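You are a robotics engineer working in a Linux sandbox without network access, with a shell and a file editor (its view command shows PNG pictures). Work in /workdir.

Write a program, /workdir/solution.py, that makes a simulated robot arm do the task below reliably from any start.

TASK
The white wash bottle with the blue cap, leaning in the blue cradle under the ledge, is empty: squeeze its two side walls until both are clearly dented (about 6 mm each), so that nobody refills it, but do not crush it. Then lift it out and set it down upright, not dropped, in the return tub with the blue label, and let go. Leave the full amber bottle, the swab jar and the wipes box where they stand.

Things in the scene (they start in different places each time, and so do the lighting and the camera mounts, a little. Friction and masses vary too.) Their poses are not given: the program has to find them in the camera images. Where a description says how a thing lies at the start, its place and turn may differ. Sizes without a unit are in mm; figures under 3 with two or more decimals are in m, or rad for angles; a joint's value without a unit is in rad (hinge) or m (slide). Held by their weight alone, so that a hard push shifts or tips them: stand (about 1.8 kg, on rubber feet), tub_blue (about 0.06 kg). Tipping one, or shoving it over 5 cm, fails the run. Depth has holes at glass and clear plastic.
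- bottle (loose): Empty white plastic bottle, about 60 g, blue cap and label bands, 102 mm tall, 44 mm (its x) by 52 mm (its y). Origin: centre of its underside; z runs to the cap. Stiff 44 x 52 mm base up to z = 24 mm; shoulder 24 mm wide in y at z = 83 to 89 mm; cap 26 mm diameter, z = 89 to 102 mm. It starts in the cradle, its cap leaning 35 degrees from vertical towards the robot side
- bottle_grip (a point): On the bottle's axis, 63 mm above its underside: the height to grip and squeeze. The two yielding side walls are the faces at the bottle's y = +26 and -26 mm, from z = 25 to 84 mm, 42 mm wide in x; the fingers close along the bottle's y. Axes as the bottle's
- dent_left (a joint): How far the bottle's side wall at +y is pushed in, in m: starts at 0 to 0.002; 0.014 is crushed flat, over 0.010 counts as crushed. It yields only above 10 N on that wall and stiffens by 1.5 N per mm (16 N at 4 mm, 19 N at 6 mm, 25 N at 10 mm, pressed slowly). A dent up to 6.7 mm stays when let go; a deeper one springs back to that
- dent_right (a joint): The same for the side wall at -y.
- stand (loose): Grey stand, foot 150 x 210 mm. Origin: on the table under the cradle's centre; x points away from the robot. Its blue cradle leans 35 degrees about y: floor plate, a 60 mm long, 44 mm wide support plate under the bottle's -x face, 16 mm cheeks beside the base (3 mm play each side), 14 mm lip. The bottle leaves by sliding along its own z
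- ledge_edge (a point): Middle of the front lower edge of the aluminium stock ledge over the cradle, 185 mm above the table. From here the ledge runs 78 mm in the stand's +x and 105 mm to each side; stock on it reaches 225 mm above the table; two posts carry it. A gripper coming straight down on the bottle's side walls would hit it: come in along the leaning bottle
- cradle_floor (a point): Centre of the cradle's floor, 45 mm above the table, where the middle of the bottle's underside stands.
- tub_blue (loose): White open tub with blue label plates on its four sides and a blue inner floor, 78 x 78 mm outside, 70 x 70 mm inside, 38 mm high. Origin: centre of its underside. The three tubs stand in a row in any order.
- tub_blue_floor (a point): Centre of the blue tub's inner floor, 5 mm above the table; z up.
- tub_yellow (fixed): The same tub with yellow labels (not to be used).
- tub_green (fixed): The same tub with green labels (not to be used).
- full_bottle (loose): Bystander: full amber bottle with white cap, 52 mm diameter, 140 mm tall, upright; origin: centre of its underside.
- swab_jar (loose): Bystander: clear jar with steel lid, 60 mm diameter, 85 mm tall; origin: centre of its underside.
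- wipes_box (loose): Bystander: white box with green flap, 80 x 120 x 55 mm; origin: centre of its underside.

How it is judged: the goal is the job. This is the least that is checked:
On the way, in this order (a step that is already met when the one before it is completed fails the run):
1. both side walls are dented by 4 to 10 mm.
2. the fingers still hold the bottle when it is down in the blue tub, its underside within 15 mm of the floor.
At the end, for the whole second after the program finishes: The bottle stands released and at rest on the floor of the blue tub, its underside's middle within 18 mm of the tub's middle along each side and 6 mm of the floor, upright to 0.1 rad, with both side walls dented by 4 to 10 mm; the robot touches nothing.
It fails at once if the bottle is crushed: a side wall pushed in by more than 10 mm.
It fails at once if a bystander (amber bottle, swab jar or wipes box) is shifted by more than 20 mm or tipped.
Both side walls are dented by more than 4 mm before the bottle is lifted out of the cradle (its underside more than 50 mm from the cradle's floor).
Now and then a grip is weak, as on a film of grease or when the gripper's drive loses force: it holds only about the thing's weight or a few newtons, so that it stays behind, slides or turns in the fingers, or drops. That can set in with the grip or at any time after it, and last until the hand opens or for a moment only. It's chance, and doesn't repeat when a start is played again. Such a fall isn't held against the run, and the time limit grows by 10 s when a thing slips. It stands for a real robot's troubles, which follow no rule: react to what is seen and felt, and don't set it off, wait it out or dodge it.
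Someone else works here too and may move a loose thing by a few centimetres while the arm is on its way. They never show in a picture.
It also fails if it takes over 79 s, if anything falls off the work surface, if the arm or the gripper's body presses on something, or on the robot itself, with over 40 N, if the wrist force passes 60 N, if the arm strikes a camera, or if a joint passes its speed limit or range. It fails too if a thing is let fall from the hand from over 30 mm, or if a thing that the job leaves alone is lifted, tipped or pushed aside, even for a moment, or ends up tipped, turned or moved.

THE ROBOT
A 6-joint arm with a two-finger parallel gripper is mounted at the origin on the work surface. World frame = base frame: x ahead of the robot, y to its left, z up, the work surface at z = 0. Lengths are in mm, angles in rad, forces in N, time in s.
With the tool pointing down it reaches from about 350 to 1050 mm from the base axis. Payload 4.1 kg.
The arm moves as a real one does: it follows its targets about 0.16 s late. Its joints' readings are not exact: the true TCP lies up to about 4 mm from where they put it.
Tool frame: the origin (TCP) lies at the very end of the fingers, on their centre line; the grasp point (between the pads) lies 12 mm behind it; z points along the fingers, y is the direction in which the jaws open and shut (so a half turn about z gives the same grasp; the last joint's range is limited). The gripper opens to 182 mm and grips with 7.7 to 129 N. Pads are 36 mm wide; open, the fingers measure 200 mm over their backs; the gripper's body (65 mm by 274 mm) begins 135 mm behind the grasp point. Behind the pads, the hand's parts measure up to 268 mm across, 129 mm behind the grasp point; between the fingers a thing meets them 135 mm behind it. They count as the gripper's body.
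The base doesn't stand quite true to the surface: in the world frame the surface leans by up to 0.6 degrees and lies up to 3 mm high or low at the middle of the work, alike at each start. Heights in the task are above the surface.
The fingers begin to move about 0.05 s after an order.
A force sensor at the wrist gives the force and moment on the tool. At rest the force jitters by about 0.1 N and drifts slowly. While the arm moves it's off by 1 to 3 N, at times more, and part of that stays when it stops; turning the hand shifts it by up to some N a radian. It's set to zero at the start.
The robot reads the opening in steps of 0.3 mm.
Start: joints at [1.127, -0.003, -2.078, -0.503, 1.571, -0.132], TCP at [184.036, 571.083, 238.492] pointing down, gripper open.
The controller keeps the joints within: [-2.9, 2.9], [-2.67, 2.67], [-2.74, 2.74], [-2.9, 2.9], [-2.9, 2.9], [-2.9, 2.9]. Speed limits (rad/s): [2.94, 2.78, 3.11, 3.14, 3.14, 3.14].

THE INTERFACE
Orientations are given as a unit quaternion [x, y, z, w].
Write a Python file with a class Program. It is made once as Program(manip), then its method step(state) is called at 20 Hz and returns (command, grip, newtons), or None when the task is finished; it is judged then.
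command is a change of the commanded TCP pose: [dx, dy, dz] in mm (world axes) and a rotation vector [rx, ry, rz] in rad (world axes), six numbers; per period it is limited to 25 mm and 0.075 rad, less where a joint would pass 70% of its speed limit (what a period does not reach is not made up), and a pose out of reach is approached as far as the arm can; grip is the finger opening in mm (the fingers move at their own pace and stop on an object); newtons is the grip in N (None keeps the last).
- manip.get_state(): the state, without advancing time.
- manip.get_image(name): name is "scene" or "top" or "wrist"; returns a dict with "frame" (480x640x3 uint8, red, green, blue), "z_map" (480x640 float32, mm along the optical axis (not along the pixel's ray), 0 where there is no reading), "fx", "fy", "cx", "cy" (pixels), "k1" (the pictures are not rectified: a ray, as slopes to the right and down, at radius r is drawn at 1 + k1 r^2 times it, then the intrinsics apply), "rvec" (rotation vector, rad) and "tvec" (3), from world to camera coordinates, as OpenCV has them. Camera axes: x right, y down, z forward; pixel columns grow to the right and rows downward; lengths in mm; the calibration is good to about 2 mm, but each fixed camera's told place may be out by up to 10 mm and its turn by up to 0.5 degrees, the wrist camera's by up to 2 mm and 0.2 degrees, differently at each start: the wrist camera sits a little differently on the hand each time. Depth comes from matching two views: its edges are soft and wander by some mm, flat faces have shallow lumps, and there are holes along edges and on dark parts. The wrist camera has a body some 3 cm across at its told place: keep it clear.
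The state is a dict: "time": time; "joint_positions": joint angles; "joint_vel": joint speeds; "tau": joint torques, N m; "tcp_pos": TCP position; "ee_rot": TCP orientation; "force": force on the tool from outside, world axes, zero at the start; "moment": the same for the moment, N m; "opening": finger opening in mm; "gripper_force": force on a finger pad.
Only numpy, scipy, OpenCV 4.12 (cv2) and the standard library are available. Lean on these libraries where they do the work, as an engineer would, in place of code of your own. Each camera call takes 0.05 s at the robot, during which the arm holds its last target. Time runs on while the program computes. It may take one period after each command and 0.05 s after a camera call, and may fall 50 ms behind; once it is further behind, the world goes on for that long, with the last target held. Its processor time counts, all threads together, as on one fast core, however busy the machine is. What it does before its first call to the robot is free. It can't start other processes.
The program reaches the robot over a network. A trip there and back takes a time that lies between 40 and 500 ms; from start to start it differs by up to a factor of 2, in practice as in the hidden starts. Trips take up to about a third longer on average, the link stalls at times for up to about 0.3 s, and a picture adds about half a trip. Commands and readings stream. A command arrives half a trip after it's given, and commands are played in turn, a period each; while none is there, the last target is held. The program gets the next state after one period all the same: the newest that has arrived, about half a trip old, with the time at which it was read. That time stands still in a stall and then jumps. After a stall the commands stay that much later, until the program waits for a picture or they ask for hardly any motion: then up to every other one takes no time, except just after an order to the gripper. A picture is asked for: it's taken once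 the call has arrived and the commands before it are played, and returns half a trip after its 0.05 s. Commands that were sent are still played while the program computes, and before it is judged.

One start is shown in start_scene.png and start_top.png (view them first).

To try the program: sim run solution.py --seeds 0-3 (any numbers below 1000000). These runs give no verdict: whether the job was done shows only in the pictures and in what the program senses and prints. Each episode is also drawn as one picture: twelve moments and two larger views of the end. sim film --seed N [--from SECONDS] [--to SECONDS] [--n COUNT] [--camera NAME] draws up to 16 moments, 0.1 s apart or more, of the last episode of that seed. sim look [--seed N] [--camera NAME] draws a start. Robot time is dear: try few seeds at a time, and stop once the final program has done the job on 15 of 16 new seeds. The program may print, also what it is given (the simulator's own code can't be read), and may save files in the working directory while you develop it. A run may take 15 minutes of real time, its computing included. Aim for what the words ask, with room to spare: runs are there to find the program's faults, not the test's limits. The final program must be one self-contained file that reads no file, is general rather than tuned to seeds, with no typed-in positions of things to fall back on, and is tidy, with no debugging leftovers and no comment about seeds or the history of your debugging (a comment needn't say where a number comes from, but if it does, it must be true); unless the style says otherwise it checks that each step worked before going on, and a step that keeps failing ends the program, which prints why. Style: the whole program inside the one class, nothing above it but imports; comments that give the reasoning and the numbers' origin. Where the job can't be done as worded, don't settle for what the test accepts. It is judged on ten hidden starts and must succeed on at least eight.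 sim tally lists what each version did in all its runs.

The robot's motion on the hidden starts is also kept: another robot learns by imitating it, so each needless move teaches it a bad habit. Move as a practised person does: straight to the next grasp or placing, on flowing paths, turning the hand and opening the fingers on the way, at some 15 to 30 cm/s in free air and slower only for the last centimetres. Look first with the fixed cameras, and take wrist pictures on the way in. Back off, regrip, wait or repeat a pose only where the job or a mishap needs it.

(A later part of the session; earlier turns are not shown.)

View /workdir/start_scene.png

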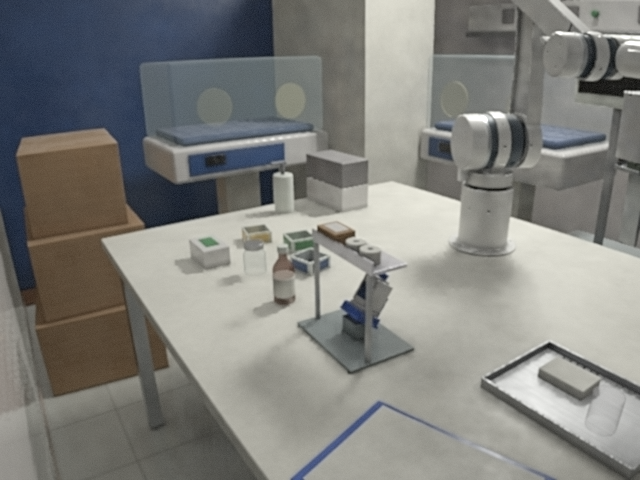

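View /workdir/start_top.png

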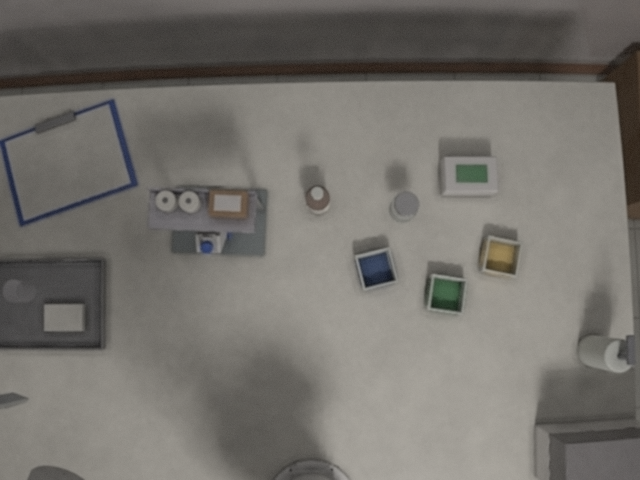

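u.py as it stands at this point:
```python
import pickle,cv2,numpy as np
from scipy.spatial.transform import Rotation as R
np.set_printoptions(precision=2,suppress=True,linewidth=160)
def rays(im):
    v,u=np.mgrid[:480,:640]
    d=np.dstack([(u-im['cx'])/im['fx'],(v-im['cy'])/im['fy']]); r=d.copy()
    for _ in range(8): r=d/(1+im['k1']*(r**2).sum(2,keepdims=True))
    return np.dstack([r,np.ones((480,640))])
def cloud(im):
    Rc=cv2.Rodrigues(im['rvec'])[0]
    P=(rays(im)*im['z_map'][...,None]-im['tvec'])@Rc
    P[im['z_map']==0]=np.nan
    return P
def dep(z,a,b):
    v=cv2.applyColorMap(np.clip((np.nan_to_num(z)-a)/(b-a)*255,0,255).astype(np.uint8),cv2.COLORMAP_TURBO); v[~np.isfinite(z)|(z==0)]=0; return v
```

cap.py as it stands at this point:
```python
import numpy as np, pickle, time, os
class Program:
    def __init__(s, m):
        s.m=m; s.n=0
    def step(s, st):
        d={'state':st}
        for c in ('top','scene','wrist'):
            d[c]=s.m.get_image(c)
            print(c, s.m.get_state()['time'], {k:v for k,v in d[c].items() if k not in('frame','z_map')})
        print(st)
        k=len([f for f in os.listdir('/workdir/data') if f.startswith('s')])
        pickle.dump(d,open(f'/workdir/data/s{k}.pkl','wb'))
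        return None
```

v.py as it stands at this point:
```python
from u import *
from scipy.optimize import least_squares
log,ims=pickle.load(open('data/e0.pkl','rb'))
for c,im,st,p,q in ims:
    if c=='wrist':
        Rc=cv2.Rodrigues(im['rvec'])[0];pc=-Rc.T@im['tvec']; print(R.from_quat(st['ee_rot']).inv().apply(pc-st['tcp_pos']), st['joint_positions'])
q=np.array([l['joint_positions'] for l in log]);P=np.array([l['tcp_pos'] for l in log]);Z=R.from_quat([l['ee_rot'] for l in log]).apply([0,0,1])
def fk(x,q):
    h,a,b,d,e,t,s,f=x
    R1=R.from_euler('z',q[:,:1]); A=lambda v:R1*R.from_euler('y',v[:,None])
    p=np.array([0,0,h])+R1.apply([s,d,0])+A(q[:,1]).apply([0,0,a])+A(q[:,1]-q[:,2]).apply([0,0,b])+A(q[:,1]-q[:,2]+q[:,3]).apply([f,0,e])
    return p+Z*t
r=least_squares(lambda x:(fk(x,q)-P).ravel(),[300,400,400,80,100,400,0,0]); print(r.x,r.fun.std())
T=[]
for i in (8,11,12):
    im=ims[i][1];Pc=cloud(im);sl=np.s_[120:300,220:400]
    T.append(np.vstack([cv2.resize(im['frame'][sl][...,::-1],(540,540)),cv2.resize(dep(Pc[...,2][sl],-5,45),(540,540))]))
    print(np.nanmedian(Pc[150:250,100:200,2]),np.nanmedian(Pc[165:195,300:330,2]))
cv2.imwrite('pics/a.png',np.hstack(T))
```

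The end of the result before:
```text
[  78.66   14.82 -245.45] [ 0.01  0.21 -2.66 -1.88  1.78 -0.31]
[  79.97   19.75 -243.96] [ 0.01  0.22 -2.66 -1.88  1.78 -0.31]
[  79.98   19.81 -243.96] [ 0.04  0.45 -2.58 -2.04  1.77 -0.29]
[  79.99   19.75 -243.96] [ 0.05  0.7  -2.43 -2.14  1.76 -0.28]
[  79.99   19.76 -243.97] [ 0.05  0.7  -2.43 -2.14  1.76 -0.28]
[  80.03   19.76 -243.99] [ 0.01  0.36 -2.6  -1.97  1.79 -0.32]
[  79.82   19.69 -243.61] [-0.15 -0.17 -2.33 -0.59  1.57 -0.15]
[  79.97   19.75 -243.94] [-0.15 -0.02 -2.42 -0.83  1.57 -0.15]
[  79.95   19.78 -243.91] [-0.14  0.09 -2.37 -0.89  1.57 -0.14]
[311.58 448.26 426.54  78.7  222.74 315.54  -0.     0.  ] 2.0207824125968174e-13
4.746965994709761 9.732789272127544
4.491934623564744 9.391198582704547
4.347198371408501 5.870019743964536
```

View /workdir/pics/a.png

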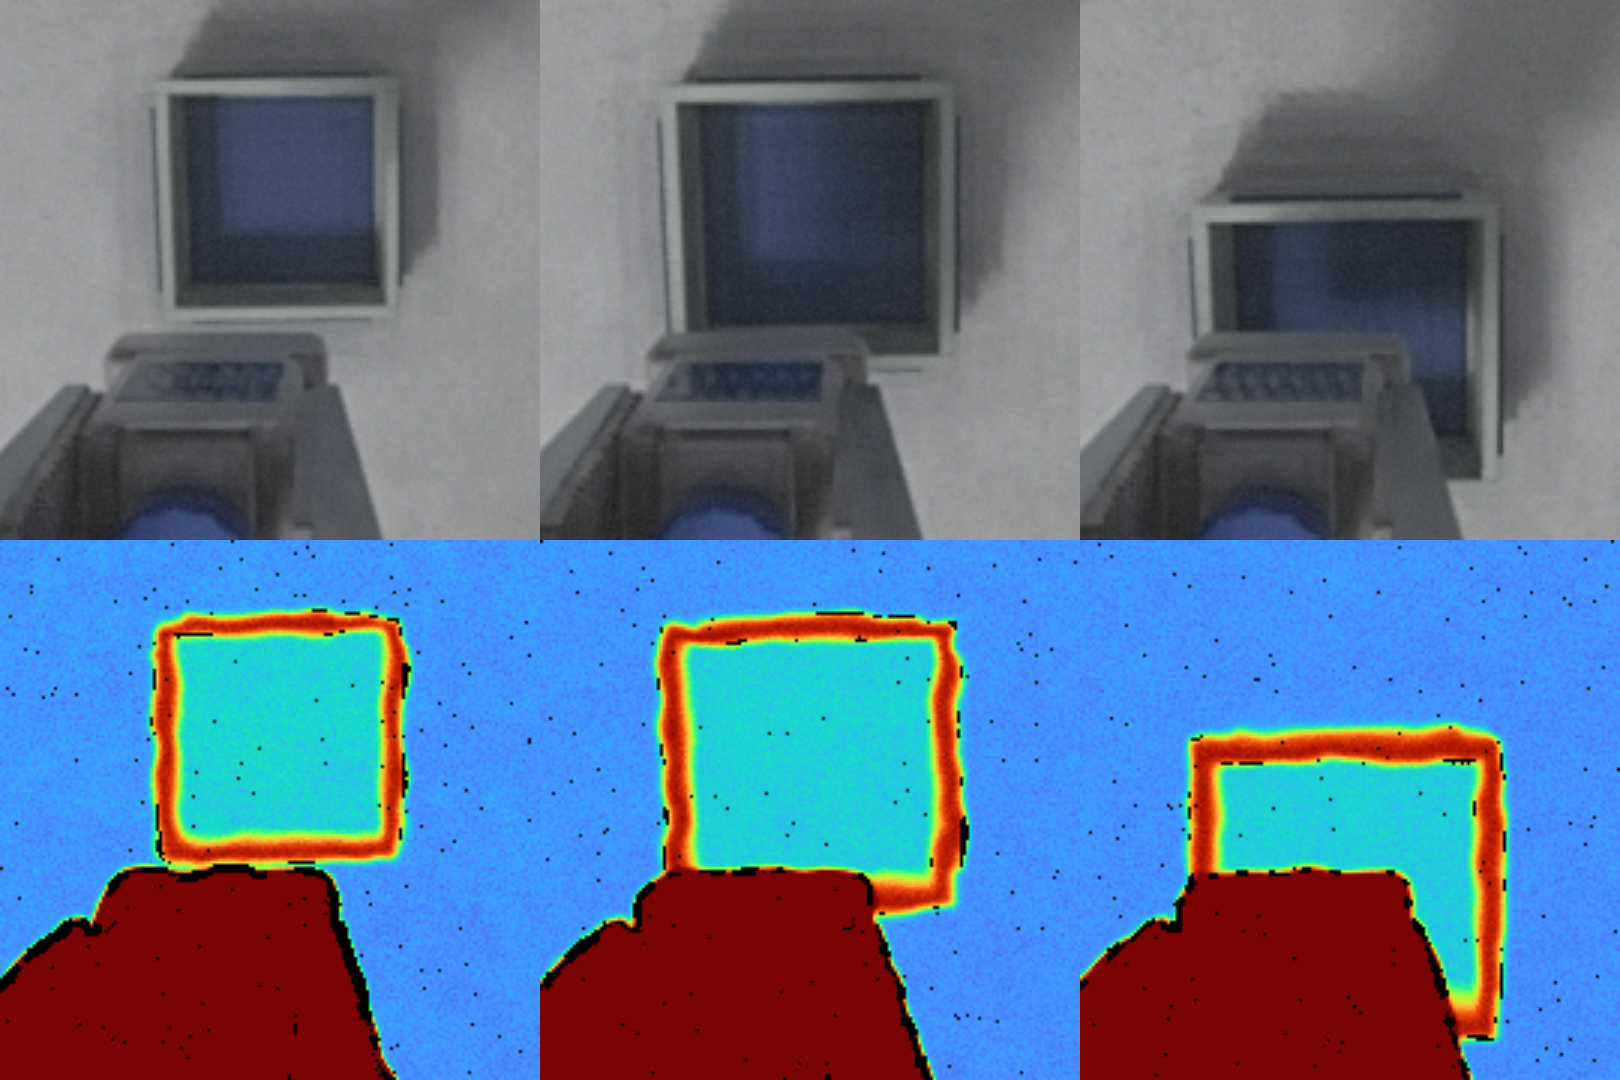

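```bash
cd /workdir; cat > solution.py <<'E'
from types import SimpleNamespace

import cv2
import numpy as np
from scipy.interpolate import BSpline
from scipy.ndimage import uniform_filter1d
from scipy.optimize import least_squares
from scipy.spatial.transform import Rotation
from scipy.stats import theilslopes


class Program:
    """Dent the wash bottle in its cradle, then stand it in the blue tub.

    The top camera gives the layout, good to 1 or 2 cm. The wrist camera gives the
    millimetres on the way in; as it rides on the hand, the arm's own error cancels.
    The job is a generator that yields one command per period. Poses are 4 x 4
    matrices; lengths are in mm, angles in rad, forces in N.
    """

    PERIOD = 0.05
    SPEED = 280.0           # mm/s in free air
    ACCEL = 650.0           # mm/s^2: 7 % of g adds little load to a weak grip
    TURN_SPEED = 1.1        # rad/s for the hand and for each joint: below what the controller clips
    ATTEMPTS = 5            # grasps; about as many as the time limit allows

    # A wall yields at 10 N plus 1.5 N/mm, so 19 N makes the 6 mm dent and 17 N holds
    # without deepening it. Crushing would take 25 N.
    SQUEEZE_FORCE = 19.0
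    HOLD_FORCE = 17.0
    SQUEEZE_STOP = 37.0     # a second safeguard: 7.5 mm a wall, should the force run high
    WALLS = 52.0            # across the undented side walls
    GRIP_HEIGHT = 63.0      # on the bottle's axis
    PAD_DEPTH = 12.0        # from the grasp point to the TCP
    CAP = np.array([0.0, 0.0, 95.5])    # the cap's centre, in the bottle
    LEAN = np.radians(35.0)
    LEDGE_X = -32.0         # the ledge's front edge in the stand, measured in wrist pictures
    RIM = 33.0              # a tub's rim above its inner floor

    class Failure(Exception):
        """A step that cannot be made to work; it ends the program."""

    def __init__(self, manip):
        self.manip = manip
        self.state = None
        self.target = None          # the commanded TCP pose
        self.opening = 182.0
        self.force = self.SQUEEZE_FORCE
        self.rays = {}              # per camera: each pixel's undistorted ray
        self.eye = None             # the TCP's pose in the wrist camera
        self.first_top = None       # the top view before anything moved
        self.stand = None
        self.tub = None             # pose of the blue tub's inner floor
        self.clutter = None         # points on everything but the stand and the bottle
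        self.dented = False
        self.set_down = False       # the fingers held the bottle until it stood in the tub
        self.script = self._job()

    def step(self, state):
        self.state = state
        try:
            return next(self.script, None)
        except self.Failure as reason:
            print(f"Stopped: {reason}.")
            return None

    # ------------------------------------------------------------------ the job

    def _job(self):
        self.target = self._tcp()
        self._survey()
        plan = self._plan_in_cradle(self._seat())
        self.opening = plan.opening
        yield from self._travel([], [plan.entry[0]])
        expected = self._seat()
        for attempt in range(self.ATTEMPTS + 1):
            view, bottle = yield from self._locate(expected)
            if self.set_down and self._stands_in_tub(bottle):
                print("Done: the dented bottle stands in the blue tub.")
                return
            if attempt == self.ATTEMPTS:
                break
            self.set_down = False
            plan, expected = yield from self._reach(view, bottle)
            if plan is None:
                continue
            if (yield from self._close(plan)):
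                expected = yield from self._deliver(plan)
            else:
                yield from self._back_off(plan)
        raise self.Failure(f"the bottle is not in the tub after {self.ATTEMPTS} attempts")

    def _locate(self, expected):
        """Find the bottle with the wrist camera, near `expected` or wherever it fell."""
        for attempt in range(4):
            view = self._look("wrist")
            if not self.dented or np.linalg.norm(self.target[:3, 3] - self._seat()[:3, 3]) < 200:
                self._update_stand(view)
            near = [self._seat()] if not self.dented else [expected, self._seat()]
            bottle = self._find_bottle(view, near)
            if bottle is None:
                bottle = self._search_bottle(view)
            if bottle is not None:
                return view, bottle
            print("The bottle is not in the wrist picture: looking from above.")
            yield from self._go_and_see(attempt)
        raise self.Failure("the bottle cannot be found")

    def _go_and_see(self, attempt):
        """Bring the wrist camera over whatever is new on the table in the top view."""
        spot = self._newcomer(self._look("top"))
        if spot is None:
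            # The arm itself is the likeliest cover: draw it back and up.
            spot = self.target[:3, 3] * [0.85, 0.85, 0.0]
        heading = np.arctan2(spot[1], spot[0])
        over = self._pose([spot[0], spot[1], 210.0 + 40.0 * attempt], z=heading)
        yield from self._travel([], [over @ self._pose([-30.0, 0, 0], x=np.pi)])
        yield from self._settle()

    def _reach(self, view, bottle):
        """Put the open fingers round the bottle. Returns the plan (None if it failed) and
        the bottle's pose."""
        plan = self._plan_grasp(view, bottle)
        self.opening = plan.opening
        shift, turn = self._gap(self.target, plan.entry[0])
        if shift > 60 or turn > 0.35:
            # Seen from afar only: come round and look again on the way in.
            yield from self._travel([], [plan.entry[0]], plan.obstacles)
            view = self._look("wrist")
            seen = self._find_bottle(view, [bottle])
            if seen is None:
                return None, bottle
            plan = self._replan(plan, seen)
        way_in = plan.entry[1:]
        for _ in range(3):
            bumped = yield from self._follow(self._curve(way_in), last=30.0, limit=12.0)
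            bumped = bumped or (yield from self._settle())
            if bumped:
                print("The fingers met something on the way in.")
                break
            # Someone may have moved the stand since the last picture, and squeezing off
            # centre would dent one wall only.
            view = self._look("wrist")
            seen = self._find_bottle(view, [plan.bottle])
            if seen is None:
                break
            error = np.linalg.solve(plan.bottle, seen)[:3, 3]
            if np.abs(error).max() < 3.0:
                plan.held = np.linalg.solve(view.tcp, seen)
                return plan, seen
            if np.abs(error).max() > 15.0:
                break
            plan = self._replan(plan, seen)
            way_in = plan.entry[-1:]
        yield from self._back_off(plan)
        return None, plan.bottle

    def _back_off(self, plan):
        """Open and withdraw the way the hand came."""
        self.opening = plan.opening
        here = self.target[:3, 3]
        left = np.linalg.norm(here - plan.entry[0][:3, 3])
        way = [p for p in plan.entry[:0:-1]
               if np.linalg.norm(p[:3, 3] - plan.entry[0][:3, 3]) < left - 5]
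        yield from self._follow(self._curve(way + plan.entry[:1]), first=40.0, limit=40.0)

    def _close(self, plan):
        """Close on the bottle, denting it if that is still to do. True if the grip is sound."""
        for _ in range(3):
            if self.dented:
                self.force = self.HOLD_FORCE
                width, stop = plan.width, plan.width - 6.0
            else:
                self.force = self.SQUEEZE_FORCE
                width, stop = self.WALLS, self.SQUEEZE_STOP
            balanced = yield from self._press(width + 5.0, stop)
            opening, force = self.state["opening"], self.state["gripper_force"]
            # Dented walls are 40 mm apart; 42 mm is still 5 mm a wall.
            widest = width + 4.0 if self.dented else 42.0
            if force > 0.85 * self.force and opening < widest and (balanced or self.dented):
                self.dented = True
                # Aiming 3 mm inside the walls keeps the force up, yet the fingers cannot
                # snap on to the cap if the bottle slides away.
                self.force, self.opening = self.HOLD_FORCE, opening - 3.0
                return True
            print(f"The grip is not sound ({force:.1f} N at {opening:.1f} mm): opening again.")
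            self.opening = width + 12.0
            yield from self._await_fingers()
            if force > 0.85 * self.force:
                return False        # full force at the wrong width: the hand is badly placed
        return False

    def _press(self, near, stop):
        """Close briskly to `near`, then slowly to `stop`, as the wall's law is for slow pressing.

        The wrist's sideways force is the difference between the two walls' forces, so the
        hand gives way to it to make the dents equal. True if they are.
        """
        rest = self.state["force"].copy()
        across = self.target[:3, 1]
        history, given = [], 0.0
        while len(history) < 40:
            fast = self.opening > near
            self.opening = max(self.opening - 7.0, near) if fast else max(self.opening - 0.7, stop)
            side = (self.state["force"] - rest) @ across
            # 0.03 mm a period per newton stays stable with half a second of delay.
            give = 0.03 * np.clip(side, -10, 10) if abs(side) > 2.0 and abs(given) < 6 else 0.0
            given += give
            yield self._order(self._pose(give * across) @ self.target)
            if self.opening == stop:
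                history.append((self.state["time"], self.state["opening"]))
                then = [o for t, o in history if t <= self.state["time"] - 0.15]
                firm = self.state["gripper_force"] > 0.95 * self.force
                if firm and then and then[-1] - self.state["opening"] < 0.2 and abs(side) < 3.0:
                    break
        return abs(side) < 3.0      # 3 N makes 2 mm of difference between the dents

    def _deliver(self, plan):
        """Carry the bottle to the tub, set it down and let go. Returns where it should be."""
        held, way_out = plan.held, plan.exit
        for _ in range(3):
            place = self._choose_placing(held)
            trouble = yield from self._travel(way_out, [self._hover(place, held)], held=held)
            if trouble:
                break
            view = self._look("wrist")
            seen = self._find_held(view, held)
            if seen is None:
                trouble = "lost"
                break
            held, way_out = seen, []
            if not self._update_tub(view):
                print("The blue tub is not under the hand: looking from above.")
                self.tub = self._find_tub_from_above(self._look("top"), self.tub)
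                continue
            trouble, held = yield from self._lower(held)
            if trouble != "blocked":
                break
            print("The bottle did not reach the tub's floor: lifting it again.")
            way_out = [self._pose([0, 0, 30.0]) @ self.target]
        else:
            raise self.Failure("the bottle cannot be lowered into the blue tub")

        bottle = self.target @ held
        if trouble == "bump":
            raise self.Failure("the hand met something while it carried the bottle")
        if trouble == "lost":
            print("The bottle slipped from the fingers.")
            self.opening = 90.0
            yield from self._await_fingers()
            if self.target[2, 3] < 140:
                back = self.target @ self._pose([0, 0, self.target[2, 3] - 150.0])
                yield from self._follow(self._curve([back]), first=40.0)
            yield from self._settle()
            return bottle
        self.set_down = True
        self.opening = self.state["opening"] + 22.0
        yield from self._await_fingers()
        # 80 mm back takes the fingertips above the cap.
        yield from self._follow(self._curve([self.target @ self._pose([0, 0, -80.0])]), first=50.0)
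        return bottle

    def _lower(self, held):
        """Lower the held bottle on to the tub's floor. Returns the trouble, if any, and the
        bottle's pose in the hand."""
        place = self._choose_placing(held)
        heights = [self.RIM + 32, self.RIM + 14, self.RIM - 4, 14.0]
        for _ in range(3):
            # Aiming 1.5 mm low makes sure of the touch; the pads let the rest slide.
            way = [self._pose([0, 0, h]) @ place for h in heights + [-1.5]]
            trouble = yield from self._follow(self._curve(way), last=12.0, limit=7.0, holding=True)
            trouble = trouble or (yield from self._settle())
            if trouble == "lost":
                return trouble, held
            if trouble == "bump" and abs(self.target[2, 3] - place[2, 3]) < 4.0:
                return None, held
            # No touch where one was due. A weak grip passes no force on, so look.
            yield from self._settle()
            view = self._look("wrist")
            seen = self._find_held(view, held)
            if seen is None:
                return "lost", held
            held = seen
            bottle = view.tcp @ held
            if self._stands_in_tub(bottle, floor_gap=2.5, tilt=0.12):
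                return None, held
            if trouble == "bump" or bottle[2, 2] < np.cos(0.12):
                break
            place, heights = self._choose_placing(held), []
        return "blocked", held

    def _stands_in_tub(self, bottle, floor_gap=5.0, tilt=0.08):
        x, y, z = np.linalg.solve(self.tub, bottle)[:3, 3]
        return max(abs(x), abs(y)) < 16 and z < floor_gap and bottle[2, 2] > np.cos(tilt)

    # ------------------------------------------------------------------ planning

    def _seat(self):
        """The pose of a bottle that sits in the cradle."""
        return self.stand @ self._pose([0, 0, 45.0], y=-self.LEAN)

    def _plan_grasp(self, view, bottle):
        seat = self._seat()
        if bottle[:3, 0] @ seat[:3, 0] < 0:
            bottle = bottle @ self._pose(z=np.pi)       # it is the same after a half turn
        shift, turn = self._gap(seat, bottle)
        if shift < 35 and turn < 0.3:
            return self._plan_in_cradle(bottle)
        if not self.dented:
            raise self.Failure("the bottle is out of its cradle before it was dented")
        return self._plan_fallen(view, bottle)

    def _replan(self, plan, bottle):
        """The same grasp, moved to a newer sighting of the bottle."""
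        move = bottle @ np.linalg.inv(plan.bottle)
        return SimpleNamespace(**{**vars(plan), "bottle": bottle,
                                  "entry": [move @ p for p in plan.entry],
                                  "exit": [move @ p for p in plan.exit]})

    def _plan_in_cradle(self, bottle):
        """Come in along the bottle and draw it out the same way.

        A hand that leans like the bottle folds the elbow to its limit when the stand is
        near, so the hand is held more upright by as little as the arm needs. At 20 degrees
        the fingers would still pass the ledge by 5 mm.
        """
        if self._gap(self._seat(), bottle)[1] < 0.1:
            bottle = bottle.copy()
            bottle[:3, :3] = self._seat()[:3, :3]       # the long ledge gives the truer angle
        # Once past the 16 mm cheeks, the bottle lifts off the support plate and straightens
        # up as it rises: (off the plate, along the axis, degrees straightened).
        way_out = [(0.5, 15, 0), (2, 30, 0), (4, 50, 4), (0, 76, 12), (-15, 105, 25)]
        for upright in np.radians(np.arange(0, 21, 2)):
            # The offset keeps the pads' lower corners off the support plate's edge.
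            offset = 1.5 + self.PAD_DEPTH * np.sin(upright)
            grip = self._pose([offset, 0, self.GRIP_HEIGHT], y=upright) @ self._fingers_down()
            # From 84 mm back, the fingertips are 33 mm short of the cap.
            entry = [self._ease(bottle @ self._pose([0, 0, back]) @ grip)
                     for back in (84.0, 72.0, 50.0, 25.0)] + [bottle @ grip]
            leave = [bottle @ self._pose([x, 0, z], y=np.radians(a)) @ grip for x, z, a in way_out]
            if self._reachable(np.array(entry + leave)).all():
                return SimpleNamespace(bottle=bottle, entry=entry, exit=leave, opening=92.0,
                                       width=40.0, obstacles=None)
        raise self.Failure("the arm cannot reach along the bottle in its cradle")

    def _fingers_down(self):
        """The TCP in a frame at the grasp point whose z runs back up the fingers."""
        return self._pose([0, 0, -self.PAD_DEPTH], x=np.pi)

    def _ease(self, pose):
        """Straighten a leaning hand about its fingertips until the arm can hold the pose."""
        options = np.array([pose @ self._pose(y=-a) for a in np.radians(np.arange(0, 21, 2))])
        return options[np.argmax(self._reachable(options))]

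    def _plan_fallen(self, view, bottle):
        """The best clear grasp of a bottle that stands or lies anywhere.

        The hand comes in at a slant from the cap's side, so that a lying bottle's quarter
        turn is shared between the picking and the placing.
        """
        seen = view.points[view.solid & ~view.hand]
        middle = self._apply(bottle, [0, 0, 50.0])
        seen = seen[np.linalg.norm(seen[:, :2] - middle[:2], axis=1) < 260][::3]
        table = np.percentile(seen[:, 2], 25)
        seen = seen[seen[:, 2] > table + 4]
        seen = seen[self._bottle_distance(self._apply(np.linalg.inv(bottle), seen)) > 7]
        known = self._obstacles()
        obstacles = np.vstack([self._columns(seen, 6.0), known[known[:, 2] > 90]])
        best, best_cost = None, np.inf
        for side in range(4):
            for slant in np.radians([0, 20, -20, 35, -35, 45, -45, 55, -55, 65, -65]):
                for shallow in (0.0, 8.0):
                    grip = (self._pose([0, 0, self.GRIP_HEIGHT], z=side * np.pi / 2)
                            @ self._pose(y=slant) @ self._pose([0, 0, shallow])
                            @ self._fingers_down())
                    grasp = bottle @ grip
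                    tilt = np.arccos(np.clip(-grasp[2, 2], -1, 1))
                    lowest = grasp[2, 3] - 18 * abs(grasp[2, 0]) - 42 * abs(grasp[2, 1])
                    if tilt > 1.0 or lowest < table + 4:
                        continue
                    entry = [grasp @ self._pose([0, 0, -back]) for back in (90, 75, 50, 25, 0)]
                    if not self._reachable(np.array(entry)).all():
                        continue
                    room = self._clearance(np.array(entry[::2]), obstacles, 64.0).min()
                    cost = (tilt ** 2 + slant ** 2 + 0.2 * self._gap(self.target, grasp)[1]
                            + 0.02 * shallow + 0.15 * (side % 2) + 0.01 * max(12 - room, 0) ** 2)
                    if room > 1.5 and cost < best_cost:
                        best, best_cost = (entry, side), cost
        if best is None:
            raise self.Failure("no clear grasp of the fallen bottle is in reach")
        entry, side = best
        # Lift it straight up, unless the ledge is overhead; then back out along the fingers.
        up = [self._pose([0, 0, h]) @ entry[-1] for h in (20.0, 45.0, 70.0, 95.0)]
        out = [self._pose([0, 0, 15.0]) @ p for p in entry[-2::-1]]
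        held = np.linalg.solve(entry[-1], bottle)
        free = self._clearance(np.array(up[1:]), known[known[:, 2] > 150], 44.0, held).min() > 12
        leave = up if free and self._reachable(np.array(up)).all() else out
        return SimpleNamespace(bottle=bottle, entry=entry, exit=leave, opening=64.0,
                               width=42.0 if side % 2 else 40.0, obstacles=obstacles)

    def _choose_placing(self, held):
        """The TCP pose that stands the bottle square in the tub: of the four ways round,
        the one with the least turning that leaves the hand's wide body some room."""
        obstacles = self._obstacles()
        obstacles = obstacles[obstacles[:, 2] > 50]     # the hand stays above the tubs
        best, best_cost = None, np.inf
        for quarter in range(4):
            place = self.tub @ self._pose(z=quarter * np.pi / 2) @ np.linalg.inv(held)
            poses = np.array([place, self._hover(place, held), place @ self._pose([0, 0, -80.0])])
            if self._reachable(poses).all():
                room = self._clearance(poses, obstacles, 62.0).min()
                turn = abs(self._angles(place)[0] - self._angles(self.target)[0])
                cost = turn + 0.004 * max(35 - room, 0) ** 2
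                if cost < best_cost:
                    best, best_cost = place, cost
        if best is None:
            raise self.Failure("the arm cannot stand the bottle in the blue tub")
        return best

    def _hover(self, place, held):
        """The pose for the last picture: 55 mm above the rim, and short of the tub by
        enough for the wrist camera to see it past the bottle."""
        camera = self._apply(place, np.linalg.inv(self.eye)[:3, 3])
        ahead = (camera - (place @ held)[:3, 3]) * [1, 1, 0]
        short = 30.0 * ahead / max(np.linalg.norm(ahead), 60.0)
        return self._pose([-short[0], -short[1], self.RIM + 55]) @ place

    def _obstacles(self):
        """Points on the things to keep clear of; the stand's come from its known shape."""
        front, back = self.LEDGE_X, self.LEDGE_X + 78
        parts = [np.mgrid[front:back:6j, -105:105:15j, 187:187:1j],         # ledge
                 np.mgrid[front + 25:back:4j, -100:100:11j, 225:225:1j],    # stock
                 np.mgrid[back - 8:back - 8:1j, -95:95:2j, 20:170:9j],      # posts
                 np.mgrid[-52:25:5j, -22:22:3j, 75:75:1j]]                  # cradle
        stand = np.vstack([p.reshape(3, -1).T for p in parts])
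        return np.vstack([self.clutter, self._apply(self.stand, stand)])

    @staticmethod
    def _columns(points, cell):
        """Thin points out to a grid. Cameras see tops only, so fill in underneath, except
        under the ledge."""
        low = points[:, 2] < 165
        filled = [points] + [points[low & (points[:, 2] > d + 15)] - [0, 0, d]
                             for d in range(20, 160, 20)]
        filled = np.vstack(filled)
        keys = np.floor(filled / cell).astype(np.int64) @ [1 << 40, 1 << 20, 1]
        return filled[np.unique(keys, return_index=True)[1]]

    def _hand_distance(self, local, opening):
        """Distance of points in the tool frame from the fingers, the body and the camera."""
        mirrored = np.stack([local[..., 0], np.abs(local[..., 1]), local[..., 2]], axis=-1)
        return np.minimum.reduce([
            self._box(mirrored, [0, opening / 2 + 5, -71], [18, 5, 71]),
            self._box(local, [0, 0, -250], [33, 137, 109]),
            self._box(local, [80, 20, -244], [20, 20, 20])])

    def _clearance(self, poses, points, opening, held=None):
        """For each TCP pose, the room between the points and the hand with its load."""
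        local = (points[None] - poses[:, None, :3, 3]) @ poses[:, :3, :3]
        distance = self._hand_distance(local, opening)
        if held is not None:
            in_bottle = (local - held[:3, 3]) @ held[:3, :3]
            distance = np.minimum(distance, self._box(in_bottle, [0, 0, 48], [22, 26, 48]))
        return distance.min(axis=1)

    def _joints(self, poses):
        """Inverse kinematics in the arm's starting posture; NaN out of reach.
        The link lengths are fitted to its joint and TCP readings."""
        shoulder, upper, fore, sideways, wrist, tool = 311.58, 448.26, 426.54, 78.7, 222.74, 315.54
        x, z = poses[:, :3, 0], poses[:, :3, 2]
        hub = poses[:, :3, 3] - tool * z
        with np.errstate(invalid="ignore"):
            q1 = (np.arctan2(hub[:, 1], hub[:, 0])
                  - np.arcsin(sideways / np.hypot(hub[:, 0], hub[:, 1])))
            outward = np.column_stack([np.cos(q1), np.sin(q1), 0 * q1])
            axis = np.cross([0, 0, 1], outward)
            link = np.cross(z, axis)
            link /= np.linalg.norm(link, axis=1, keepdims=True)
            fourth = hub - wrist * link
            r, h = (fourth * outward).sum(1), fourth[:, 2] - shoulder
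            bend = np.arccos((r * r + h * h - upper ** 2 - fore ** 2) / (2 * upper * fore))
            q2 = np.arctan2(r, h) - np.arctan2(fore * np.sin(bend), upper + fore * np.cos(bend))
            q4 = np.arctan2((link * outward).sum(1), link[:, 2]) - q2 - bend
            q5 = np.arccos(-(z * axis).sum(1))
            q6 = np.arctan2((x * np.cross(z, link)).sum(1), (x * link).sum(1))
        return np.column_stack([q1, q2, -bend, q4, q5, q6])

    def _reachable(self, poses):
        """Inside the joint ranges with a margin, away from the stretched elbow and the
        wrist's singularity, and with the wrist not folded back against the forearm."""
        q = self._joints(poses)
        return ((q > [-2.8, -1.2, -2.69, -2.35, 0.5, -2.7])
                & (q < [2.8, 1.5, -0.4, 1.5, 2.64, 2.7])).all(axis=1)

    # ------------------------------------------------------------------ motion

    def _travel(self, way_out, way_in, obstacles=None, held=None):
        """Leave by `way_out` and arrive by `way_in` in one sweep, bowed towards the base or
        upwards only as far as obstacles demand."""
        obstacles = self._obstacles() if obstacles is None else obstacles
        start = way_out[-1] if way_out else self.target
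        middle = self._curve([way_in[0]], start, 3)[1]
        inward = -middle[:3, 3] * [1, 1, 0] / np.hypot(*middle[:2, 3])
        best, best_cost = None, np.inf
        for back, up in [(0, 0), (50, 0), (0, 50), (50, 50), (110, 0), (0, 120), (110, 70),
                         (60, 180), (-40, 60)]:
            detour = back ** 2 + up ** 2
            if 0.01 * detour > best_cost:
                continue
            way = way_out + [self._pose(back * inward + [0, 0, up]) @ middle] + way_in
            poses = self._curve(way, count=30)
            room = self._clearance(poses, obstacles, self.opening, held)
            # 30 mm of room covers the top camera's error.
            cost = (0.01 * detour + (np.maximum(30 - room, 0) ** 2).sum()
                    + 1e3 * (~self._reachable(poses)).sum())
            if cost < best_cost:
                best, best_cost = way, cost
        return (yield from self._follow(self._curve(best), first=35.0 if way_out else None,
                                        holding=held is not None))

    def _angles(self, pose):
        """A TCP orientation as (heading, tilt about x, tilt about y). The heading is counted
        from the arm's own direction, so blending never winds the last joint past its stop."""
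        axis = np.cross([0, 0, -1.0], pose[:3, 2])
        tilt = axis * np.arccos(np.clip(-pose[2, 2], -1, 1)) / max(np.linalg.norm(axis), 1e-9)
        x = Rotation.from_rotvec(-tilt).apply(pose[:3, 0])
        hub = pose[:3, 3] - 315.0 * pose[:3, 2]
        arm = np.arctan2(hub[1], hub[0])
        heading = arm + (np.arctan2(x[1], x[0]) - arm + np.pi) % (2 * np.pi) - np.pi
        return np.array([heading, tilt[0], tilt[1]])

    def _curve(self, way, start=None, count=200):
        """Poses on a B-spline from the present target, guided by `way`, to its last pose."""
        way = [self.target if start is None else start] + list(way)
        control = np.array([np.r_[p[:3, 3], self._angles(p)] for p in way])
        degree = min(3, len(way) - 1)
        knots = np.r_[[0] * degree, np.linspace(0, 1, len(way) - degree + 1), [1] * degree]
        c = BSpline(knots, control, degree)(np.linspace(0, 1, count))
        poses = np.tile(np.eye(4), (count, 1, 1))
        poses[:, :3, 3] = c[:, :3]
        poses[:, :3, :3] = (Rotation.from_rotvec(np.c_[c[:, 4:], np.zeros(count)])
                            * Rotation.from_euler("z", c[:, 3:4])
                            * Rotation.from_euler("x", np.pi)).as_matrix()
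        return poses

    def _follow(self, poses, first=None, last=None, limit=25.0, holding=False):
        """Run along the poses, from rest to rest. `first` and `last` are slow speeds for the
        ends. Returns "bump" if the force changes by `limit`, "lost" if the load goes."""
        turns = Rotation.from_matrix(poses[:, :3, :3])
        spins = (turns[1:] * turns[:-1].inv()).as_rotvec()
        joints = np.nan_to_num(np.abs(np.diff(self._joints(poses), axis=0))).max(axis=1)
        angle = np.maximum(np.linalg.norm(spins, axis=1), np.where(joints < 1, joints, 0))
        # Turning counts as length, so that one speed profile bounds both.
        steps = np.maximum(np.linalg.norm(np.diff(poses[:, :3, 3], axis=0), axis=1),
                           angle * self.SPEED / self.TURN_SPEED) + 1e-6
        done = np.r_[0, np.cumsum(steps)]
        left = done[-1] - done
        speed = np.minimum(self.SPEED, np.sqrt(2 * self.ACCEL * np.minimum(done, left)))
        for slow, distance in ((first, done), (last, left)):
            if slow is not None:
                speed = np.minimum(speed, slow + 3.0 * distance)
        times = np.r_[0, np.cumsum(2 * steps / (speed[1:] + speed[:-1]))]
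        ticks = np.arange(0, times[-1] + 2 * self.PERIOD, self.PERIOD)
        index = uniform_filter1d(np.interp(ticks, times, np.arange(len(poses))), 3, mode="nearest")

        self.watch = (self.state["force"].copy(), limit, holding)
        for position in index:
            trouble = yield from self._trouble()
            if trouble:
                return trouble
            i = min(int(position), len(poses) - 2)
            part = position - i
            pose = poses[i] + part * (poses[i + 1] - poses[i])
            pose[:3, :3] = Rotation.from_rotvec(part * spins[i]).as_matrix() @ poses[i, :3, :3]
            yield self._order(pose)
        return None

    def _trouble(self):
        """Check on the running move. After a bump, take back the commands sent since."""
        rest, limit, holding = self.watch
        if holding and self.state["gripper_force"] < 3 and self.state["opening"] < self.opening + 1:
            self.watch = (rest, np.inf, False)
            return "lost"
        if np.linalg.norm(self.state["force"] - rest) > limit:
            self.watch = (rest, np.inf, False)
            touch = self._tcp()
            parts = 1 + int(self._gap(self.target, touch)[0] / 15)
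            for pose in self._curve([touch], count=parts + 1)[1:]:
                yield self._order(pose)
            return "bump"
        return None

    def _settle(self):
        """Wait until the arm has caught up with its target, still watching the last move."""
        for _ in range(40):
            trouble = yield from self._trouble()
            if trouble:
                return trouble
            shift, turn = self._gap(self.target, self._tcp())
            if shift < 2.5 and turn < 0.01 and self._at_rest():
                return None
            yield self._order(self.target)
        # The controller drops what it cannot reach, so carry on from where the arm is.
        self.target = self._tcp()
        return None

    def _await_fingers(self):
        """Wait until the fingers have opened as ordered."""
        for _ in range(50):
            yield self._order(self.target)
            if self.state["opening"] > self.opening - 8:
                return
        raise self.Failure("the fingers do not open")

    def _order(self, pose):
        turn = Rotation.from_matrix(pose[:3, :3] @ self.target[:3, :3].T).as_rotvec()
        command = np.r_[pose[:3, 3] - self.target[:3, 3], turn]
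        self.target = pose
        return command, float(self.opening), float(self.force)

    def _at_rest(self):
        return np.abs(self.state["joint_vel"]).max() < 0.015

    def _tcp(self):
        pose = self._pose(self.state["tcp_pos"])
        pose[:3, :3] = Rotation.from_quat(self.state["ee_rot"]).as_matrix()
        return pose

    # ------------------------------------------------------------------ seeing

    def _look(self, camera):
        """Take a picture and turn it into world points with a mask of what is blue."""
        image = self.manip.get_image(camera)
        self.state = self.manip.get_state()
        lens = np.array([[image["fx"], 0, image["cx"]], [0, image["fy"], image["cy"]], [0, 0, 1]])
        bend = np.array([image["k1"], 0, 0, 0])
        depth = image["z_map"]
        if camera not in self.rays:
            pixels = np.indices(depth.shape, np.float32)[::-1].reshape(2, -1).T
            flat = cv2.undistortPoints(pixels[:, None].copy(), lens, bend).reshape(*depth.shape, 2)
            self.rays[camera] = np.dstack([flat, np.ones_like(depth)])
        from_world = self._pose(image["tvec"])
        from_world[:3, :3] = Rotation.from_rotvec(image["rvec"]).as_matrix()
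        pose = np.linalg.inv(from_world)
        rays = self.rays[camera] @ pose[:3, :3].T.astype(np.float32)
        points = rays * depth[..., None] + pose[:3, 3].astype(np.float32)
        # Soft edges smear points along the line of sight: drop slopes steeper than 8 to 1.
        filled = cv2.medianBlur(depth, 3)
        jump = cv2.morphologyEx(filled, cv2.MORPH_GRADIENT, np.ones((3, 3), np.uint8))
        solid = (depth > 0) & (jump < 2 * 8 * depth / image["fx"])
        hsv = cv2.cvtColor(cv2.GaussianBlur(image["frame"], (3, 3), 0), cv2.COLOR_RGB2HSV)
        blue = cv2.inRange(hsv, (98, 70, 20), (130, 255, 255)) > 0
        view = SimpleNamespace(points=points, rays=rays, depth=depth, solid=solid, blue=blue,
                               origin=pose[:3, 3], from_world=from_world, lens=lens, bend=bend)
        if camera == "wrist":
            # A moving arm's reading is not of the picture's moment, but the camera's pose is.
            if self.eye is None or self._at_rest():
                self.eye = from_world @ self._tcp()
            view.tcp = pose @ self.eye
            # The fingertips are 260 mm from the camera; the rest of the hand is nearer.
            close = (depth > 0) & (depth < 275)
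            local = self._apply(np.linalg.inv(view.tcp), points[close])
            view.hand = np.zeros_like(solid)
            view.hand[close] = ((local[:, 2] < -125)
                                | (self._hand_distance(local, self.state["opening"]) < 3.5))
        else:
            self._level(view)
        return view

    @staticmethod
    def _level(view):
        """Make a fixed camera's heights count from the table, which its told pose misses by
        up to a centimetre or two."""
        sample = view.points[::8, ::8][view.solid[::8, ::8]]
        sample = np.c_[sample, np.ones(len(sample))]
        plane = np.zeros(3)
        for tolerance in (30, 12, 6, 4):
            on = np.abs(sample[:, 2] - sample[:, [0, 1, 3]] @ plane) < tolerance
            plane = np.linalg.lstsq(sample[on][:, [0, 1, 3]], sample[on, 2], rcond=None)[0]
        view.points[..., 2] -= view.points[..., :2] @ plane[:2] + plane[2]

    @staticmethod
    def _blobs(mask, least):
        """Pixel indices of the mask's connected parts that have `least` pixels or more."""
        count, labels, stats, _ = cv2.connectedComponentsWithStats(mask.astype(np.uint8))
        for label in range(1, count):
            left, top, width, height, area = stats[label]
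            if area >= least:
                rows, columns = np.nonzero(labels[top:top + height, left:left + width] == label)
                yield rows + top, columns + left

    def _survey(self):
        """Find the stand, the blue tub and the obstacles in one top picture."""
        for _ in range(3):
            view = self._look("top")
            self.stand = self._find_stand(view, view.depth > 0)
            self.tub = self._find_tub_from_above(view, None)
            if self.stand is not None and self.tub is not None:
                break
        else:
            raise self.Failure("the top camera does not show the stand and the blue tub")
        self.first_top = view
        points = view.points[view.depth > 0]
        points = points[(points[:, 2] > 18) & (points[:, 2] < 165)]
        on_stand = self._box(self._apply(np.linalg.inv(self.stand), points),
                             [0, 0, 0], [75, 105, 300]) < 12
        between = (self.stand[:2, 3] + self.tub[:2, 3]) / 2
        near = np.linalg.norm(points[:, :2] - between, axis=1) < 480
        robot = np.linalg.norm(points[:, :2], axis=1) < 200
        self.clutter = self._columns(points[near & ~on_stand & ~robot], 16.0)

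    def _find_stand(self, view, usable):
        """The stand's pose from its ledge: a 78 x 210 mm patch, 185 to 225 mm up."""
        height = view.points[..., 2]
        mask = (usable & (height > 176) & (height < 240)).astype(np.uint8)
        for blob in self._blobs(cv2.dilate(mask, np.ones((5, 5), np.uint8)), 800):
            points = view.points[blob][mask[blob] > 0][:, :2]
            centre, size, angle = cv2.minAreaRect(points)
            if not (195 < max(size) < 235 and 45 < min(size) < 105):
                continue
            yaw = np.radians(angle - 90 if size[0] > size[1] else angle)
            if np.cos(yaw - np.arctan2(centre[1], centre[0])) < 0:
                yaw += np.pi        # the stand's x points away from the robot
            frame = self._pose([*centre, 0], z=yaw)
            x, y = ((points - centre) @ frame[:2, :2]).T
            # The front edge is the one side that is straight and never hidden by stock.
            strips = [(s, x[np.abs(y - s) < 5]) for s in np.arange(-90, 91, 10)]
            edge = np.array([(s, strip.min()) for s, strip in strips if len(strip)])
            slope, front = theilslopes(edge[:, 1], edge[:, 0], method="joint")[:2]
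            frame = frame @ self._pose([front, 0, 0], z=-np.arctan(slope))
            return frame @ self._pose([-self.LEDGE_X, 0, 0])
        return None

    def _update_stand(self, view):
        stand = self._find_stand(view, (view.depth > 0) & ~view.hand)
        if stand is not None:
            self.stand = stand

    def _find_tub_from_above(self, view, otherwise):
        """The blue tub is the only square of blue, some 70 mm wide, low on the table."""
        low = view.blue & ((np.abs(view.points[..., 2] - 8) < 22) | (view.depth == 0))
        low = cv2.morphologyEx(low.astype(np.uint8), cv2.MORPH_OPEN, np.ones((5, 5), np.uint8))
        best, most = otherwise, 0
        for blob in self._blobs(low, 150):
            points = view.points[blob][view.depth[blob] > 0]
            if len(points) < max(100, most):
                continue
            centre, size, angle = cv2.minAreaRect(points[:, :2])
            if min(size) > 35 and max(size) < 90:
                best, most = self._pose([*centre, 5.0], z=np.radians(angle)), len(points)
        return best

    def _update_tub(self, view):
        """Fit a square to the rim round the blue floor in a wrist picture. True if it fits."""
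        near = np.linalg.norm(view.points[..., :2] - self.tub[:2, 3], axis=2) < 130
        low = near & view.solid & view.blue & (np.abs(view.points[..., 2] - self.tub[2, 3]) < 12)
        blobs = list(self._blobs(cv2.erode(low.astype(np.uint8), np.ones((3, 3), np.uint8)), 200))
        if not blobs:
            return False
        floor = view.points[max(blobs, key=lambda b: len(b[0]))]
        middle = np.median(floor, axis=0)
        points = view.points[near & (view.depth > 0) & ~view.hand]
        rim = points[(np.abs(points[:, 2] - middle[2] - self.RIM) < 6)
                     & (np.linalg.norm(points[:, :2] - middle[:2], axis=1) < 80)]
        if len(rim) < 150:
            return False
        rim, floor = rim[::1 + len(rim) // 300, :2], floor[::1 + len(floor) // 100, :2]

        def misfit(p):
            turn = np.array([[np.cos(p[2]), -np.sin(p[2])], [np.sin(p[2]), np.cos(p[2])]])
            # The rim's centre line is 37 mm from the middle, and the floor lies inside it.
            return np.r_[np.abs((rim - p[:2]) @ turn).max(axis=1) - 37,
                         np.maximum(np.abs((floor - p[:2]) @ turn).max(axis=1) - 35, 0)]

        yaw = np.arctan2(self.tub[1, 0], self.tub[0, 0])
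        fit = min((least_squares(misfit, [*middle[:2], yaw + turn], loss="cauchy", f_scale=2.5,
                                 x_scale=[1, 1, 0.03], max_nfev=30, ftol=1e-4)
                   for turn in (0.0, 0.5, -0.5)), key=lambda f: f.cost)
        on_rim = rim[np.abs(fit.fun[:len(rim)]) < 3.5] - fit.x[:2]
        bearings = np.floor(np.arctan2(on_rim[:, 1], on_rim[:, 0]) / np.radians(10))
        if len(np.unique(bearings)) < 15:       # 150 degrees of rim include a corner
            return False
        self.tub = self._pose([*fit.x[:2], middle[2]], z=fit.x[2])
        return True

    def _newcomer(self, view):
        """Where the top view shows a bottle-sized thing that was not there at the start."""
        before = np.where(self.first_top.depth > 0, self.first_top.points[..., 2], 0)
        before = cv2.dilate(before.astype(np.float32), np.ones((3, 3), np.uint8))
        height = view.points[..., 2]
        new = view.solid & (height > before + 20) & (height > 25) & (height < 125)
        new = cv2.morphologyEx(new.astype(np.uint8), cv2.MORPH_OPEN, np.ones((5, 5), np.uint8))
        spots = [np.median(view.points[blob], axis=0) for blob in self._blobs(new, 80)]
        spots = [s for s in spots if np.hypot(*s[:2]) > 250]        # not the arm's own base
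        return min(spots, key=lambda s: np.linalg.norm(s[:2] - self.target[:2, 3]), default=None)

    # ------------------------------------------------------------------ the bottle's pose

    def _bottle_boxes(self):
        """Base, body and shoulder as (centre, half sizes); the cap is a cylinder on top."""
        wall = 20.0 if self.dented else 25.5
        return [([0, 0, 12], [22, 26, 12]), ([0, 0, 54], [21.5, wall, 30]),
                ([0, 0, 86], [18, 12, 3])]

    def _bottle_distance(self, local):
        """Signed distance of points in the bottle's frame from its surface."""
        round_ = np.column_stack([np.hypot(local[:, 0], local[:, 1]), 0 * local[:, 0], local[:, 2]])
        return np.minimum.reduce([self._box(round_, self.CAP, [13, 99, 6.5])]
                                 + [self._box(local, *box) for box in self._bottle_boxes()])

    def _bottle_skin(self):
        """Points some 5 mm apart on the bottle's surface, with their normals."""
        grid = np.mgrid[-25:26:5.0, -30:31:5.0, -2:106:5.0].reshape(3, -1).T + [0.1, 0.2, 0.3]
        distance = self._bottle_distance(grid)
        keep = (distance > 0) & (distance < 5)
        grid, distance = grid[keep], distance[keep]
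        normals = np.column_stack([self._bottle_distance(grid + 0.01 * e) - distance
                                   for e in np.eye(3)]) / 0.01
        flat = np.abs(normals).max(axis=1) > 0.98       # not the edges, where depth is soft
        cap = (grid[:, 2] > 92) & (np.hypot(grid[:, 0], grid[:, 1]) < 19)
        return (grid - distance[:, None] * normals)[flat | cap], normals[flat | cap]

    def _agreement(self, view, bottle, skin, tolerance=3.0):
        """How well the picture bears out a pose, up to 1: the share of the surface facing the
        camera that is seen in place, less the share that the camera sees through."""
        local, normals = skin
        points = self._apply(view.from_world @ bottle, local)
        normals = normals @ (view.from_world @ bottle)[:3, :3].T
        facing = np.maximum(-(normals * points).sum(1) / np.linalg.norm(points, axis=1), 0)
        pixels = cv2.projectPoints(points, np.zeros(3), np.zeros(3), view.lens, view.bend)[0][:, 0]
        u, v = np.clip(np.rint(pixels), 0, [639, 479]).astype(int).T
        depth = view.depth[v, u]
        behind = (depth - points[:, 2]) * facing
        in_place = (depth > 0) & (np.abs(behind) < tolerance)
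        through = (depth > 0) & (behind > tolerance)
        cap = local[:, 2] > 90
        blue_cap = facing[cap] @ (in_place & view.blue[v, u])[cap] / facing[cap].sum()
        shape = (facing @ in_place - facing @ through) / facing.sum()
        return shape * min(1.0, blue_cap / 0.4)

    def _caps(self, view):
        """Centres of the blue patches that could be the cap."""
        for blob in self._blobs(view.blue & view.solid & ~view.hand, 60):
            points = view.points[blob]
            middle = np.median(points, axis=0)
            if middle[2] > 10 and 7 < np.percentile(np.linalg.norm(points - middle, axis=1), 90) < 20:
                sight = middle - view.origin
                yield middle + 7.0 * sight / np.linalg.norm(sight)      # behind its surface

    def _fit_bottle(self, view, guess, stiffness):
        """Fit the bottle's shape to the depth points near a guess. `stiffness` is how firmly
        its turn about each of its axes is held to the guess."""
        centre = self._pose([0, 0, self.GRIP_HEIGHT])
        usable = (view.solid & ~view.hand)[::2, ::2]
        points = view.points[::2, ::2][usable]
        points = points[np.abs(points - self._apply(guess, [0, 0, 51.0])).max(axis=1) < 80]

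        def pose_of(p):
            move = self._pose(p[:3])
            move[:3, :3] = cv2.Rodrigues(p[3:])[0]
            return guess @ centre @ move @ np.linalg.inv(centre)

        def misfit(p, near, ray):
            pose = pose_of(p)
            distance = self._bottle_distance((near - pose[:3, 3]) @ pose[:3, :3])
            # Depth edges wander, colour edges do not: the cap's outline fixes its centre.
            aside = [] if ray is None else 6 * np.cross(self._apply(pose, self.CAP) - view.origin, ray)
            return np.r_[np.arcsinh(distance), aside, np.multiply(stiffness, p[3:])]

        p = np.zeros(6)
        for reach in (10.0, 5.0):
            pose = pose_of(p)
            near = points[np.abs(self._bottle_distance((points - pose[:3, 3]) @ pose[:3, :3])) < reach]
            if len(near) < 40:
                break
            ray = self._cap_ray(view, pose) if reach < 10 else None
            p = least_squares(misfit, p, args=(near[::1 + len(near) // 350], ray), max_nfev=12,
                              x_scale=[1, 1, 1, 0.03, 0.03, 0.03], ftol=1e-3).x
        return pose_of(p)

    def _cap_ray(self, view, bottle):
        """The line of sight through the middle of the cap's outline, if all of it shows."""
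        cap = self._apply(bottle, self.CAP)
        distance = np.linalg.norm(cap - view.origin)
        sight = (cap - view.origin) / distance
        rays = view.rays[view.blue]
        lengths = np.linalg.norm(rays, axis=1)
        rays = rays / lengths[:, None]
        ranges = view.depth[view.blue] * lengths
        on_cap = ((np.linalg.norm(np.cross(rays, sight), axis=1) * distance < 19)
                  & ((ranges == 0) | (np.abs(ranges - distance) < 35)))
        area = ((distance / view.lens[0, 0]) ** 2 / lengths[on_cap] ** 3).sum()
        end_on = abs(sight @ bottle[:3, 2])
        outline = np.pi * 13 ** 2 * end_on + 26 * 13 * np.sqrt(1 - end_on ** 2)
        if end_on < 0.8 or not 0.85 < area / outline < 1.2:
            return None
        ray = rays[on_cap].mean(axis=0)
        return ray / np.linalg.norm(ray)

    def _best_fit(self, view, guesses, stiffness, tries, enough):
        """Fit the few likeliest guesses; the best pose, if the picture bears it out."""
        skin = self._bottle_skin()
        rough = skin[0][::3], skin[1][::3]
        guesses = sorted(guesses, key=lambda g: -self._agreement(view, g, rough, 7.0))
        best, best_score = None, enough
        for guess in guesses[:tries]:
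            bottle = self._fit_bottle(view, guess, stiffness)
            score = self._agreement(view, bottle, skin)
            if score > best_score:
                best, best_score = bottle, score
            if score > 0.8:
                break
        return best

    def _at_caps(self, poses, caps, reach):
        """The poses, each moved so that its cap lies on each cap seen within `reach`."""
        moves = [(cap - self._apply(pose, self.CAP), pose) for cap in caps for pose in poses]
        return [self._pose(move) @ pose for move, pose in moves if np.linalg.norm(move) < reach]

    def _find_bottle(self, view, expected):
        """The bottle, turned about as in one of the expected poses and within 8 cm of it."""
        guesses = expected + self._at_caps(expected, list(self._caps(view)), 80.0)
        return self._best_fit(view, guesses, [40, 40, 40], tries=2, enough=0.55)

    def _find_held(self, view, held):
        """The bottle's pose in the hand. Between flat pads it can slide, and turn about the
        closing axis only."""
        pivot = self._pose([0, 0, -self.PAD_DEPTH])
        poses = [view.tcp @ pivot @ self._pose(y=a) @ np.linalg.inv(pivot) @ held
                 for a in np.radians([0, 12, -12, 25, -25, 40, -40, 60, -60])]
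        guesses = poses + self._at_caps(poses, list(self._caps(view)), 50.0)
        free = np.abs(held[1, :3]) > 0.7
        bottle = self._best_fit(view, guesses, np.where(free, 10, 300), tries=3, enough=0.3)
        if bottle is None:
            # Hidden behind the hand, perhaps: the fingers' force tells whether it is there.
            return held if self.state["gripper_force"] > 8 else None
        return np.linalg.solve(view.tcp, bottle)

    def _search_bottle(self, view):
        """The bottle in any pose: standing, leaning or lying from each possible cap."""
        poses = [self._pose(z=heading) @ self._pose(y=tilt) @ self._pose(z=roll)
                 for tilt, count in ((0, 3), (0.6, 8), (1.15, 12), (np.pi / 2, 18))
                 for heading in np.arange(count) * 2 * np.pi / count for roll in (0, np.pi / 2)]
        guesses = self._at_caps(poses, list(self._caps(view)), np.inf)
        guesses = [g for g in guesses if g[2, 3] > -5]      # not through the table
        return self._best_fit(view, guesses, [2, 2, 2], tries=5, enough=0.5)

    # ------------------------------------------------------------------ geometry

    @staticmethod
    def _pose(position=(0.0, 0.0, 0.0), x=0.0, y=0.0, z=0.0):
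        """A shift, with a turn about one axis."""
        pose = np.eye(4)
        pose[:3, :3] = cv2.Rodrigues(np.array([x, y, z], float))[0]
        pose[:3, 3] = position
        return pose

    @staticmethod
    def _apply(pose, points):
        return np.asarray(points) @ pose[:3, :3].T + pose[:3, 3]

    @staticmethod
    def _gap(a, b):
        """The distance and the angle between two poses."""
        cosine = (np.trace(a[:3, :3].T @ b[:3, :3]) - 1) / 2
        return np.linalg.norm(a[:3, 3] - b[:3, 3]), np.arccos(np.clip(cosine, -1, 1))

    @staticmethod
    def _box(points, centre, half):
        """Signed distance of points from a box."""
        x, y, z = (np.abs(points[..., i] - centre[i]) - half[i] for i in range(3))
        outside = np.sqrt(np.maximum(x, 0) ** 2 + np.maximum(y, 0) ** 2 + np.maximum(z, 0) ** 2)
        return outside + np.minimum(np.maximum(np.maximum(x, y), z), 0)
E
cat > off.py <<'E'
from u import *
import time
from solution import Program
class M:
    def get_image(s,c): return s.im
    def get_state(s): return s.st
m=M()
def desc(T): return None if T is None else np.r_[T[:3,3],R.from_matrix(T[:3,:3]).as_euler('ZYX',degrees=True)]
def view(p,c,im,st):
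    m.im,m.st=im,st; return p._look(c)
E
cat > v.py <<'E'
from off import *
for k in range(6):
    d=pickle.load(open(f'data/s{k}.pkl','rb')); p=Program(m); m.im=d['top']; m.st=d['state']; t=time.time(); p._survey()
    print(desc(p.stand),desc(p.tub),len(p.clutter),time.time()-t)
log,ims=pickle.load(open('data/e0.pkl','rb'))
p=Program(m); m.im=ims[0][1]; m.st=ims[0][2]; p._survey(); print('top',desc(p.stand),desc(p.tub))
T=[];
for l in log: p.state=l; T.append(p._tcp())
print('ik',abs(p._joints(np.array(T))-[l['joint_positions'] for l in log]).max(0))
for i in (1,2,3,4):
    t=time.time(); v=view(p,*ims[i][:3]); t1=time.time(); p._update_stand(v); t2=time.time(); b=p._find_bottle(v,[p._seat()]); t3=time.time()
    print(i,desc(p.stand),desc(b),desc(np.linalg.solve(p._seat(),b)),p._agreement(v,b,p._bottle_skin()),p._cap_ray(v,b) is not None,np.diff([t,t1,t2,t3]))
t=time.time();print('search',desc(p._search_bottle(v)),time.time()-t)
held=np.linalg.solve(v.tcp,b); print(desc(held)); p.dented=True
for i in (6,7,8,11,12):
    v=view(p,*ims[i][:3]); t=time.time(); h=p._find_held(v,held); t1=time.time()
    print(i,desc(h),p._agreement(v,v.tcp@h,p._bottle_skin()),p._cap_ray(v,v.tcp@h) is not None,t1-t, (p._update_tub(v),desc(p.tub),time.time()-t1) if i>7 else '')
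E
OMP_NUM_THREADS=1 python3 v.py
```

```text
Traceback (most recent call last):
  File "/workdir/v.py", line 3, in <module>
    d=pickle.load(open(f'data/s{k}.pkl','rb')); p=Program(m); m.im=d['top']; m.st=d['state']; t=time.time(); p._survey()
                                                                                                             ~~~~~~~~~^^
  File "/workdir/solution.py", line 696, in _survey
    self.stand = self._find_stand(view, view.depth > 0)
                 ~~~~~~~~~~~~~~~~^^^^^^^^^^^^^^^^^^^^^^
  File "/workdir/solution.py", line 718, in _find_stand
    centre, size, angle = cv2.minAreaRect(points)
                          ~~~~~~~~~~~~~~~^^^^^^^^
cv2.error: OpenCV(4.12.0) /io/opencv/modules/imgproc/src/convhull.cpp:143: error: (-215:Assertion failed) total >= 0 && (depth == CV_32F || depth == CV_32S) in function 'convexHull'
```

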